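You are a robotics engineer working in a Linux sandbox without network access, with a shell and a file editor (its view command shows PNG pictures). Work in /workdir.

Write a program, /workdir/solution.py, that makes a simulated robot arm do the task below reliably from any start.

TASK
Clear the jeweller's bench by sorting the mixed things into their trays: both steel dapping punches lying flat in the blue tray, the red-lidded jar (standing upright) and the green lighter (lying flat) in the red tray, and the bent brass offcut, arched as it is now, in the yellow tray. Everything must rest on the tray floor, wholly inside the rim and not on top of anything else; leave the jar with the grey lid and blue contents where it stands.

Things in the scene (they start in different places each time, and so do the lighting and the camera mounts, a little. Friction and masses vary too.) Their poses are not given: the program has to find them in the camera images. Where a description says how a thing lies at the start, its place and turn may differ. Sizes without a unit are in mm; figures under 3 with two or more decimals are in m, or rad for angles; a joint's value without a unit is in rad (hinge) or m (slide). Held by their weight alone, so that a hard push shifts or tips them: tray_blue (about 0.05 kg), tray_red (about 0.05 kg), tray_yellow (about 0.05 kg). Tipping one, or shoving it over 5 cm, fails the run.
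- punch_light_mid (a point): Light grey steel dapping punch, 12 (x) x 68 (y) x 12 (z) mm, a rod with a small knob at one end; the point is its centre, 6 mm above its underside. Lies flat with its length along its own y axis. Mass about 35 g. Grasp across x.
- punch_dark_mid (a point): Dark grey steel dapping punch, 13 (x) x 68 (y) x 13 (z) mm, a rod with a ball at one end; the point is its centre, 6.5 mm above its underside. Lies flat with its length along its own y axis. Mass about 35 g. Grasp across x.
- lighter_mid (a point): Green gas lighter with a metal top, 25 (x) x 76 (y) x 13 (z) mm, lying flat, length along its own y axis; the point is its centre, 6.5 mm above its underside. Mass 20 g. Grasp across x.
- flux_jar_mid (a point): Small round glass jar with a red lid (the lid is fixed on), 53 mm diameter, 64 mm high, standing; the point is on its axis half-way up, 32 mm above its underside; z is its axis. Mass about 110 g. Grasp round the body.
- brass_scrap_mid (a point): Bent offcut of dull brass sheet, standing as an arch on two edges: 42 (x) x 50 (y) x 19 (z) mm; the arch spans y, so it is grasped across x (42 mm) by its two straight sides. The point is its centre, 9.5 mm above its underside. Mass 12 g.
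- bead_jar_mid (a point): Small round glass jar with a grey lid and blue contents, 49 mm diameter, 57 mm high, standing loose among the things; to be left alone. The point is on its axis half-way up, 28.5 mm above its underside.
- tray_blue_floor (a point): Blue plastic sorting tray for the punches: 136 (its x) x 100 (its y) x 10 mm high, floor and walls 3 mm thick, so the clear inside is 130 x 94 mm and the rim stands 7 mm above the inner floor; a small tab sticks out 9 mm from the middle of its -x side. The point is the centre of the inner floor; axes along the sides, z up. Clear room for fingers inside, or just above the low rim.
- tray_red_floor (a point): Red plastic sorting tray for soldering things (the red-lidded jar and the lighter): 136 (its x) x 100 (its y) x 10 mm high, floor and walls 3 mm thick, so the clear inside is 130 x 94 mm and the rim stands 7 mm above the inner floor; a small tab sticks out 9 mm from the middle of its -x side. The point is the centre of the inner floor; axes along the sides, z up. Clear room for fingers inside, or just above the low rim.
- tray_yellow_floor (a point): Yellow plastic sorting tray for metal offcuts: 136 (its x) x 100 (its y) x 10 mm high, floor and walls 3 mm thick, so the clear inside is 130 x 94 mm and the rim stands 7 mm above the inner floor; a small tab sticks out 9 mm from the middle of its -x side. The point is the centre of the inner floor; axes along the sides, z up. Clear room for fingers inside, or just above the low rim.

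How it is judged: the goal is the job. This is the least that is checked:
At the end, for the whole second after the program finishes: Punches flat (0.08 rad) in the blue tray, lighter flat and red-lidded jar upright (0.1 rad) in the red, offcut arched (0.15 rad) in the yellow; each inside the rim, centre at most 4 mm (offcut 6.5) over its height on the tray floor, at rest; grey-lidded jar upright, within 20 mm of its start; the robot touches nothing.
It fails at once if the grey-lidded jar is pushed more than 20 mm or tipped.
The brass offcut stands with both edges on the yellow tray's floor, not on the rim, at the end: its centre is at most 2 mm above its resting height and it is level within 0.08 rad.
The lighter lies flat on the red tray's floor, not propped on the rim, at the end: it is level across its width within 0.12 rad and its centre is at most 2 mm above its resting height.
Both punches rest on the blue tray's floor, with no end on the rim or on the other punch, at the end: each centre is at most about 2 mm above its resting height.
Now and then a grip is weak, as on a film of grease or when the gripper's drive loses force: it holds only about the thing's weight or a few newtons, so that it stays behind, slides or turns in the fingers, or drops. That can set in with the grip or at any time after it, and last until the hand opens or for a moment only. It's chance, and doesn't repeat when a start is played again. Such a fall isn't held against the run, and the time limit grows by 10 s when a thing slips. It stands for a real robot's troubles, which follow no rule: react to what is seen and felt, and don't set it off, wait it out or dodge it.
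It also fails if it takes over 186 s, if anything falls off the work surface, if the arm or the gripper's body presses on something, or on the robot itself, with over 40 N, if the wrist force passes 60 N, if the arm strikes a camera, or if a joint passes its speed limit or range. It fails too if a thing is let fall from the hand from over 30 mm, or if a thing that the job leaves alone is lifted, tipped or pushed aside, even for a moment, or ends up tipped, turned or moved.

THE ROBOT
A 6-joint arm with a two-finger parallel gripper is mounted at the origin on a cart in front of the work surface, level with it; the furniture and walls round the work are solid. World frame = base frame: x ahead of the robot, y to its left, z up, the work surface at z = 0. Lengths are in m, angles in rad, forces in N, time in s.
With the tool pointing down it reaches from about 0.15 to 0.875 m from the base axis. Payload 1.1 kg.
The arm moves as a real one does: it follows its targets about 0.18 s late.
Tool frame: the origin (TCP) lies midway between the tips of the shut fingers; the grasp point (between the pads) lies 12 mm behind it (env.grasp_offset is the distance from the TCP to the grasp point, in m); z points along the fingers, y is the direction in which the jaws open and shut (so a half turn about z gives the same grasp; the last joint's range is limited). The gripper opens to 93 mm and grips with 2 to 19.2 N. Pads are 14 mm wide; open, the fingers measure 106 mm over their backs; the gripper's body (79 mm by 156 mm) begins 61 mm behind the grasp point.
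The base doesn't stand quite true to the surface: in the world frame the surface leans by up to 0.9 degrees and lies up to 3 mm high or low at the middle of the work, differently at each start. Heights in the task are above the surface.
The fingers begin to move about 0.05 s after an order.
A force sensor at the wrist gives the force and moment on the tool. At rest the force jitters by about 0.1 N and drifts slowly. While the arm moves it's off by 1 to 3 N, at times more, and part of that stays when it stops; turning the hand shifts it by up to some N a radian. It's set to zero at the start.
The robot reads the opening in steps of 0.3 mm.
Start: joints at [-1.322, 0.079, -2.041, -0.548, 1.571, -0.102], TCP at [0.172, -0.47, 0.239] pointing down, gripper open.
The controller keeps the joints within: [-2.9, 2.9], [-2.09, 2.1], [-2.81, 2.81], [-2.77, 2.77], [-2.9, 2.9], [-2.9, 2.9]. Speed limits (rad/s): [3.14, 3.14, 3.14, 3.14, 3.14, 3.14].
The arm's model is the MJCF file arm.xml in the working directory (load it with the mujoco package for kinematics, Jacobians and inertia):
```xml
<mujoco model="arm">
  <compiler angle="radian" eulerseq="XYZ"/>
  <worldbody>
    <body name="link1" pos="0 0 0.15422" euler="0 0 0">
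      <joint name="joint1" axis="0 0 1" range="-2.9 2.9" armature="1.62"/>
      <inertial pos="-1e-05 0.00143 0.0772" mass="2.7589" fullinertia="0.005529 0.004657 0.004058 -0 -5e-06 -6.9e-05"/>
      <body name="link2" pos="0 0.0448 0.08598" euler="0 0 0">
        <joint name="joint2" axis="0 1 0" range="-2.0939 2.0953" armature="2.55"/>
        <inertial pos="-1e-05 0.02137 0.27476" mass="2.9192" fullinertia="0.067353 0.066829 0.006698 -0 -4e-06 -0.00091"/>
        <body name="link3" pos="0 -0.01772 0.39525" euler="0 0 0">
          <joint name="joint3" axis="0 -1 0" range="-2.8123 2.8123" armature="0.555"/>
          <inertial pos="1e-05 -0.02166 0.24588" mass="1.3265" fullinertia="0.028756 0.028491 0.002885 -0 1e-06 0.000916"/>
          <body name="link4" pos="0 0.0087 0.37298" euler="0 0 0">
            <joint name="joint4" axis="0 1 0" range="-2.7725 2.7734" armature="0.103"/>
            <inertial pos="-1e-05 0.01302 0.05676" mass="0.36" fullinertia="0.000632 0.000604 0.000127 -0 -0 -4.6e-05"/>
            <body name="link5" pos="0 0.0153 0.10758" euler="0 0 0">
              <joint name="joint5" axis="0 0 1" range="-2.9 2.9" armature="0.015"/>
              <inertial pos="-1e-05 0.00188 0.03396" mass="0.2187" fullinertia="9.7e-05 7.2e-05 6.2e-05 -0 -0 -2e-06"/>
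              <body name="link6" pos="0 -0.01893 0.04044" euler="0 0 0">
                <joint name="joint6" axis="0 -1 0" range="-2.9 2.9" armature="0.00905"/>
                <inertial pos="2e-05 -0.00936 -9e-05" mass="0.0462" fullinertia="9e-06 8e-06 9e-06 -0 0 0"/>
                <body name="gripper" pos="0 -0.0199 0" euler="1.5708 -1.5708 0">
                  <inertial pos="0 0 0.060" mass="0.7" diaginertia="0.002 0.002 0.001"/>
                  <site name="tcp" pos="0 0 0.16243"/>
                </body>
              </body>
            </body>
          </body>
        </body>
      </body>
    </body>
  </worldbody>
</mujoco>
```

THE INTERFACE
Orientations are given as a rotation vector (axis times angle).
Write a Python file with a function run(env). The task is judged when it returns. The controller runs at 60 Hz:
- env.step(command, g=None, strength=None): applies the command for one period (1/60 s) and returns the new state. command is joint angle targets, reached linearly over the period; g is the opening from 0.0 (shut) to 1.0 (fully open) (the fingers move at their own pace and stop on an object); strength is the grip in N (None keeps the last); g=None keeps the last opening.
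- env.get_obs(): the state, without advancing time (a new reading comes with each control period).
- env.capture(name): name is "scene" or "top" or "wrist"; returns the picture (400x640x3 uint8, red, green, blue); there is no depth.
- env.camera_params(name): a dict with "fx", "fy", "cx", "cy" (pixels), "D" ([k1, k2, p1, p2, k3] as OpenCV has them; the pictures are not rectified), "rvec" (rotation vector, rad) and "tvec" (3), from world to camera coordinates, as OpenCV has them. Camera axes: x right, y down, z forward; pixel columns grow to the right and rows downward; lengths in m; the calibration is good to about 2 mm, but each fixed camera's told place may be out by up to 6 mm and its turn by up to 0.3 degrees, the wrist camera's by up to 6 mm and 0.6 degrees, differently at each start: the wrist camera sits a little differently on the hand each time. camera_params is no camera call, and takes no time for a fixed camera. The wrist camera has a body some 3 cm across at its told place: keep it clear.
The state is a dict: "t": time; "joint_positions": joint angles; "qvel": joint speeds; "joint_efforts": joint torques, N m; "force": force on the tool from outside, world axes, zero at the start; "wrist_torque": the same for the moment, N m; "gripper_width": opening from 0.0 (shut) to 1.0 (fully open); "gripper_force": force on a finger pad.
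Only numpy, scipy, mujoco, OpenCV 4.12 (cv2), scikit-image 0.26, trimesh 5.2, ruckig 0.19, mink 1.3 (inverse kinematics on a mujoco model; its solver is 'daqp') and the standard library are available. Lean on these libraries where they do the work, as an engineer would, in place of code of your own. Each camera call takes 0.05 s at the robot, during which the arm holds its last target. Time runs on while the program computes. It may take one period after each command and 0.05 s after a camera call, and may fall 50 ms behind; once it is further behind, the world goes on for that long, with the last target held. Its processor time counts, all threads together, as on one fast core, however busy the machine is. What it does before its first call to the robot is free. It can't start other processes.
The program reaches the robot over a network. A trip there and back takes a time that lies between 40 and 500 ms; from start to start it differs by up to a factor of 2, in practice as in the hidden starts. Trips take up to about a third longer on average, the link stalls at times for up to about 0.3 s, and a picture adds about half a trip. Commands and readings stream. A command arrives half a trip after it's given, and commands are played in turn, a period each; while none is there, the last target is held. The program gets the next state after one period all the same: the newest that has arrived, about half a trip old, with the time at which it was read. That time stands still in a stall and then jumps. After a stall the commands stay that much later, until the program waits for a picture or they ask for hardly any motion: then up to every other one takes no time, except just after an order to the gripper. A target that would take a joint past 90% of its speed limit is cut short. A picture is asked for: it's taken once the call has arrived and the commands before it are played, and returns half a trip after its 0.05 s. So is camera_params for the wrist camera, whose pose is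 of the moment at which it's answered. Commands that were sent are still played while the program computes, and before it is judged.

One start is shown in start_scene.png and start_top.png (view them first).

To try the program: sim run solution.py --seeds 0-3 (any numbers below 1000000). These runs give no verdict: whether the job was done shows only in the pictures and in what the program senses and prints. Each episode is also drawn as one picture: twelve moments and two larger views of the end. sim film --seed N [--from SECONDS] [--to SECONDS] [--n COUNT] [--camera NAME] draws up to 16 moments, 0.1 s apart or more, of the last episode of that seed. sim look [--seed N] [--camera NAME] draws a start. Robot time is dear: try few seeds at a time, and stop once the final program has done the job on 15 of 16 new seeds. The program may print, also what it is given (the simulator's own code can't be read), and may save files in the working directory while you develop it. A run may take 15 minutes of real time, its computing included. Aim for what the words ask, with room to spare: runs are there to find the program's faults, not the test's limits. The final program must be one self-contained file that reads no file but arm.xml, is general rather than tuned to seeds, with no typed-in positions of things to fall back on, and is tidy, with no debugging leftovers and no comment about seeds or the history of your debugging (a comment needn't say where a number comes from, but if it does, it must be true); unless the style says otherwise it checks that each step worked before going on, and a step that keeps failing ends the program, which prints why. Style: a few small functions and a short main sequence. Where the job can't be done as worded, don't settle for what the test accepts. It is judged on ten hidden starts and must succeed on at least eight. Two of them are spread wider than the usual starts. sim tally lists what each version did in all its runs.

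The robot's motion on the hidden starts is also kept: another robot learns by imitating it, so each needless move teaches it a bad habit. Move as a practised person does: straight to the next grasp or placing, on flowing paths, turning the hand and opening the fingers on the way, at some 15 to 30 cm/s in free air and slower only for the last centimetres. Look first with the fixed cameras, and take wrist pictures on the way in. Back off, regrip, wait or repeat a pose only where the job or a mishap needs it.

View /workdir/start_scene.png

View /workdir/start_top.png

```bash
cd /workdir; ls -la; sim --help; nproc; which python python3; python3 -V
```

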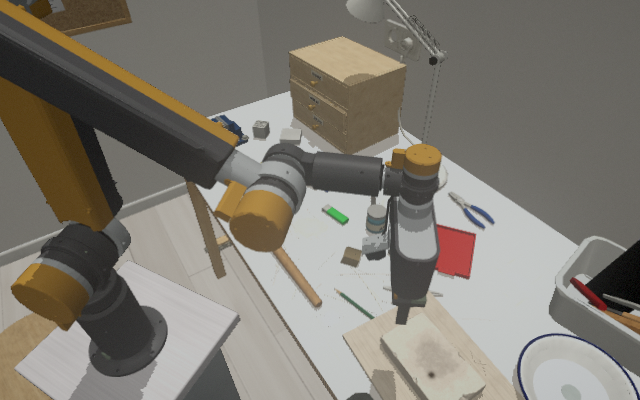

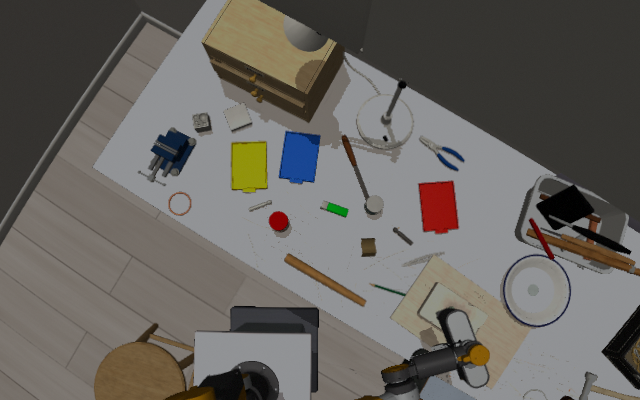

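```text
total 664
drwxr-xr-x  3 agent agent   4096 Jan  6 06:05 .
drwxr-xr-x 23 root  root    4096 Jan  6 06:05 ..
-rw-r--r--  1 agent agent   2072 Jan  1  1970 arm.xml
drwxr-xr-x  2 agent agent   4096 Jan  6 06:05 pics
-rw-r--r--  1 agent agent 349657 Jan  1  1970 start_scene.png
-rw-r--r--  1 agent agent 310052 Jan  1  1970 start_top.png
usage: sim [-h] {run,look,film,tally} ...

positional arguments:
  {run,look,film,tally}

options:
  -h, --help            show this help message and exit
4
/bin/python
/bin/python3
Python 3.13.15
```

```bash
cd /workdir; sim run --help; sim look --help; sim film --help; for s in 0 1 2 3; do sim look --seed $s --camera top; done; sim look --seed 0 --camera wrist; ls pics
```

```text
usage: sim run [-h] [--seeds SEEDS] [--film] program

positional arguments:
  program

options:
  -h, --help     show this help message and exit
  --seeds SEEDS
  --film
usage: sim look [-h] [--seed SEED] [--camera CAMERA]

options:
  -h, --help       show this help message and exit
  --seed SEED
  --camera CAMERA
usage: sim film [-h] [--seed SEED] [--from START] [--to STOP] [--n N]
                [--camera CAMERA]

options:
  -h, --help       show this help message and exit
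  --seed SEED
  --from START
  --to STOP
  --n N
  --camera CAMERA
picture: /workdir/pics/look_1.png
picture: /workdir/pics/look_2.png
picture: /workdir/pics/look_3.png
picture: /workdir/pics/look_4.png
picture: /workdir/pics/look_5.png
look_1.png
look_2.png
look_3.png
look_4.png
look_5.png
```

```bash
cd /workdir; mkdir -p dev; cat > dev/probe.py <<'E'
import numpy as np, cv2, pickle, time, os
def run(env):
    o=env.get_obs(); print(o)
    d={'obs':o}
    for n in ['top','scene','wrist']:
        d[n]=env.capture(n); d[n+'_p']=env.camera_params(n); print(n,d[n+'_p'], env.get_obs()['t'])
    k=len([f for f in os.listdir('dev') if f.startswith('start_')])
    pickle.dump(d,open(f'dev/start_{time.time():.3f}.pkl','wb'))
    print([a for a in dir(env) if not a.startswith('_')], env.grasp_offset)
E
sim run dev/probe.py --seeds 0-1; ls dev pics; python -c "
import cv2,numpy as np
I=[cv2.imread(f'pics/look_{i}.png') for i in range(1,6)]
print([i.shape for i in I])
cv2.imwrite('dev/m.png',np.vstack([np.hstack(I[:2]),np.hstack(I[2:4])]))"
```

View /workdir/dev/m.png

View /workdir/pics/look_5.png

```text
seed 0: ran (2.45 s)
  peaks (forces smoothed over 0.04 s; joint_speed as a share of its limit): {'wrist_N': 0.02, 'joint_speed': 0.0}
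  printed:
    {'t': 0.0, 'joint_positions': array([-1.32229948,  0.07890943, -2.04055704, -0.54761965,  1.57080237,
           -0.10230229]), 'qvel': array([ 0.00038897, -0.00394691,  0.00026835,  0.00066622, -0.00065474,
            0.00013831]), 'joint_efforts': array([-2.81684112e-02, -1.23137327e+01,  9.60444010e+00, -1.67541265e+00,
           -5.11802562e-03,  4.01447681e-03]), 'force': array([0., 0., 0.]), 'wrist_torque': array([-3.71193880e-05, -5.22281648e-04,  3.15933600e-04]), 'gripper_force': 0.0, 'gripper_width': 0.9988079896907216}
    top {'fx': 489.32013275655635, 'fy': 489.32013275655635, 'cx': 326.4687622512191, 'cy': 199.55938474654707, 'D': array([-0.13642706,  0.        ,  0.        ,  0.        ,  0.        ]), 'rvec': array([ 2.14698942, -2.14230112,  0.14591248]), 'tvec': array([-0.17724495,  0.51654395,  1.29921061])} 0.2333
    scene {'fx': 398.44651356322163, 'fy': 398.44651356322163, 'cx': 317.60624442564057, 'cy': 197.26477233568068, 'D': array([-0.04364081,  0.        ,  0.        ,  0.        ,  0.        ]), 'rvec': array([ 1.98612301, -1.2590264 ,  0.52905942]), 'tvec': array([-0.39843797,  0.27890151,  0.79516186])} 0.5583
    wrist {'fx': 278.8618484203282, 'fy': 278.8618484203282, 'cx': 318.21258721184154, 'cy': 201.74502431723215, 'D': array([-0.04428219,  0.        ,  0.        ,  0.        ,  0.        ]), 'rvec': array([-0.53360337,  3.02181703,  0.40798739]), 'tvec': array([-0.0231706 ,  0.44728861,  0.51852366])} 1.0583
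    ['IKError', 'camera_params', 'capture', 'get_obs', 'grasp_offset', 'step'] 0.0115
seed 1: ran (2.62 s)
  peaks (forces smoothed over 0.04 s; joint_speed as a share of its limit): {'wrist_N': 0.01, 'joint_speed': 0.0}
  printed:
    {'t': 0.0, 'joint_positions': array([-1.32230697,  0.0792531 , -2.04053849, -0.54762332,  1.57079381,
           -0.10229936]), 'qvel': array([ 0.00033174,  0.00037597, -0.00039798,  0.00081715,  0.0009217 ,
            0.00082091]), 'joint_efforts': array([ 1.28156381e-01, -9.87841477e+00,  9.55089483e+00, -1.67036581e+00,
            1.50019310e-02,  9.58690949e-03]), 'force': array([0., 0., 0.]), 'wrist_torque': array([0.00605354, 0.00403546, 0.00228104]), 'gripper_force': 0.0, 'gripper_width': 0.9988079896907216}
    top {'fx': 489.32013275655635, 'fy': 489.32013275655635, 'cx': 326.4687622512191, 'cy': 199.55938474654707, 'D': array([-0.13642706,  0.        ,  0.        ,  0.        ,  0.        ]), 'rvec': array([ 2.14967298, -2.19055533,  0.12168506]), 'tvec': array([-0.18390595,  0.48782149,  1.30770994])} 0.2667
    scene {'fx': 398.44651356322163, 'fy': 398.44651356322163, 'cx': 317.60624442564057, 'cy': 197.26477233568068, 'D': array([-0.04364081,  0.        ,  0.        ,  0.        ,  0.        ]), 'rvec': array([ 2.01110813, -1.23517031,  0.54444581]), 'tvec': array([-0.39796909,  0.29418444,  0.77735731])} 0.6333
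    wrist {'fx': 278.8618484203282, 'fy': 278.8618484203282, 'cx': 318.21258721184154, 'cy': 201.74502431723215, 'D': array([-0.04428219,  0.        ,  0.        ,  0.        ,  0.        ]), 'rvec': array([-0.53357172,  3.02166417,  0.40879785]), 'tvec': array([-0.02316827,  0.44718663,  0.51849647])} 1.2167
    ['IKError', 'camera_params', 'capture', 'get_obs', 'grasp_offset', 'step'] 0.0115
2 run
dev:
probe.py
start_1799215597.504.pkl
start_1799215598.770.pkl

pics:
look_1.png
look_2.png
look_3.png
look_4.png
look_5.png
[(400, 640, 3), (400, 640, 3), (400, 640, 3), (400, 640, 3), (400, 640, 3)]
```

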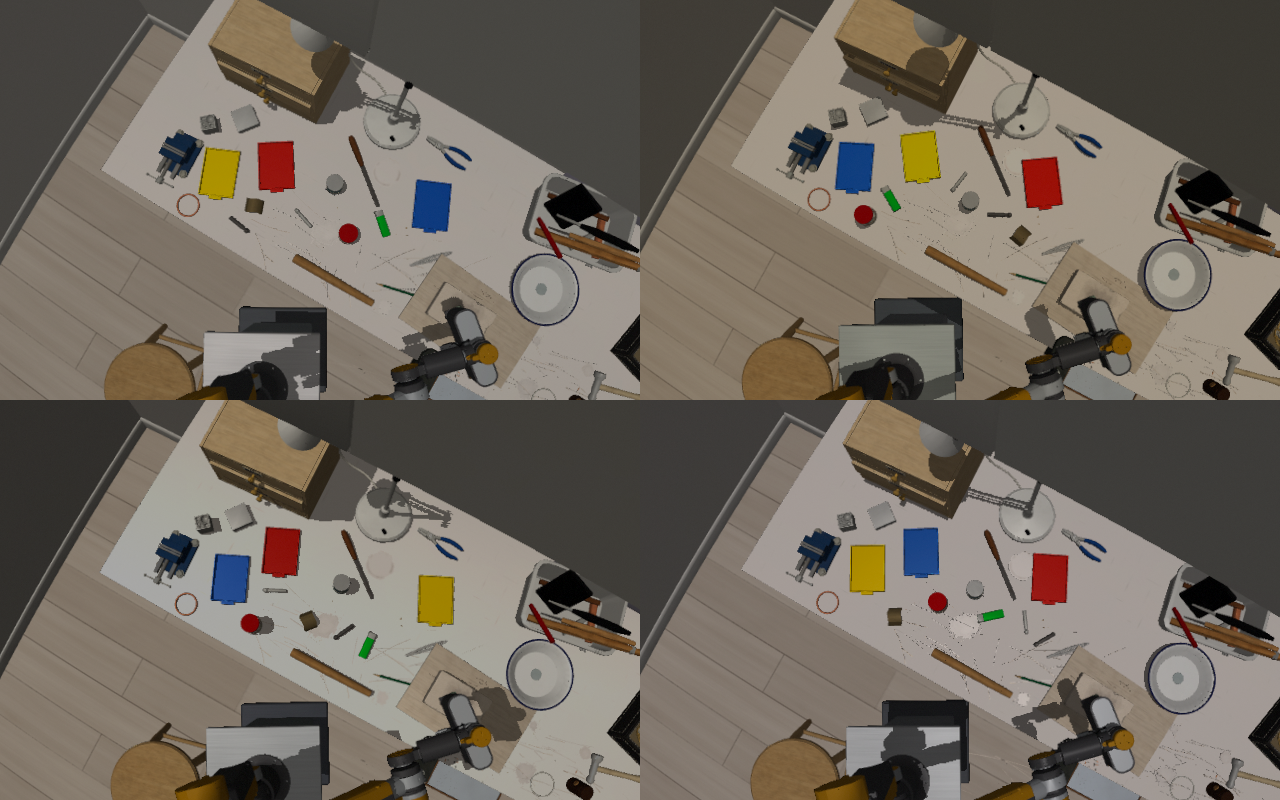

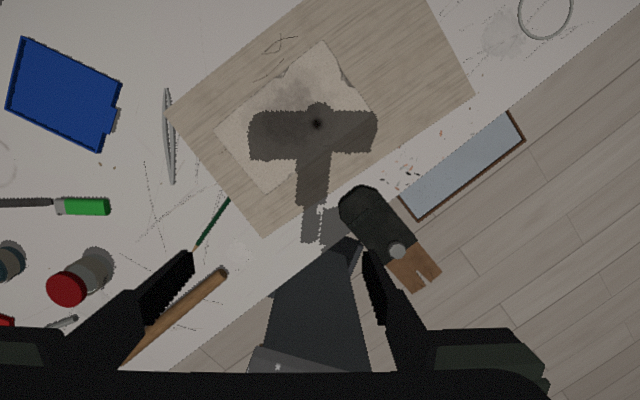

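```bash
cd /workdir; cat > dev/g.py <<'E'
import numpy as np,cv2,pickle,glob,mujoco
np.set_printoptions(precision=4,suppress=True)
m=mujoco.MjModel.from_xml_path('arm.xml');D=mujoco.MjData(m)
out=[]
for f in sorted(glob.glob('dev/start_*')):
    d=pickle.load(open(f,'rb'))
    D.qpos[:]=d['obs']['joint_positions'];mujoco.mj_kinematics(m,D)
    p=D.site_xpos[0];R=D.site_xmat[0].reshape(3,3);print(p,R)
    for n in['top','scene','wrist']:
        c=d[n+'_p'];Rc=cv2.Rodrigues(c['rvec'])[0];C=-Rc.T@c['tvec'];print(n,C,Rc[2])
    print(R.T@(C-p),R.T@Rc.T)
    c=d['top_p'];Rc=cv2.Rodrigues(c['rvec'])[0]
    X,Y=np.meshgrid(np.arange(.8,0.05,-.001),np.arange(.5,-.5,-.001),indexing='ij')
    P=np.stack([X,Y,0*X],-1).reshape(-1,3)
    K=np.array([[c['fx'],0,c['cx']],[0,c['fy'],c['cy']],[0,0,1]])
    uv=cv2.projectPoints(P,c['rvec'],c['tvec'],K,c['D'])[0].reshape(*X.shape,2).astype('f')
    im=cv2.remap(d['top'],uv,None,cv2.INTER_CUBIC)[...,::-1].copy()
    for k in range(0,1000,100): cv2.putText(im,f'{.5-k/1000:.1f}',(k,12),0,.4,(255,255,255))
    for k in range(100,750,100): cv2.putText(im,f'{.8-k/1000:.1f}',(0,k),0,.4,(255,255,255))
    out.append(im)
cv2.imwrite('dev/m.png',np.vstack(out))
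E
python dev/g.py; for s in $(seq 4 15); do sim look --seed $s --camera top; done >/dev/null; python -c "
import cv2,numpy as np
I=[cv2.resize(cv2.imread(f'pics/look_{i}.png')[90:320,130:500],None,fx=1.4,fy=1.4,interpolation=cv2.INTER_CUBIC) for i in range(6,18)]
cv2.imwrite('dev/m2.png',np.vstack([np.hstack(I[k:k+3]) for k in range(0,12,3)]))"
```

View /workdir/dev/m.png

View /workdir/dev/m2.png

```text
[ 0.1718 -0.4694  0.2383] [[ 0.3436 -0.9391 -0.0002]
 [-0.9391 -0.3436  0.001 ]
 [-0.001  -0.0001 -1.    ]]
top [ 0.3276 -0.1849  1.3582] [ 0.1418  0.0066 -0.9899]
scene [-0.1844 -0.5612  0.721 ] [ 0.6643  0.3503 -0.6603]
wrist [ 0.1728 -0.5424  0.3814] [-0.0903  0.2492 -0.9642]
[ 0.0688  0.0241 -0.1432] [[-0.0013 -0.9645 -0.2641]
 [ 1.     -0.0012 -0.0007]
 [ 0.0004 -0.2641  0.9645]]
[ 0.1718 -0.4694  0.2381] [[ 0.3436 -0.9391 -0.0003]
 [-0.9391 -0.3436  0.0013]
 [-0.0014 -0.0001 -1.    ]]
top [ 0.3438 -0.1831  1.3528] [ 0.1053 -0.0075 -0.9944]
scene [-0.1594 -0.5362  0.7323] [ 0.6631  0.3463 -0.6636]
wrist [ 0.1728 -0.5425  0.3811] [-0.0905  0.2497 -0.9641]
[ 0.0688  0.0241 -0.1431] [[-0.0013 -0.9644 -0.2643]
 [ 1.     -0.0011 -0.0007]
 [ 0.0004 -0.2643  0.9644]]
```

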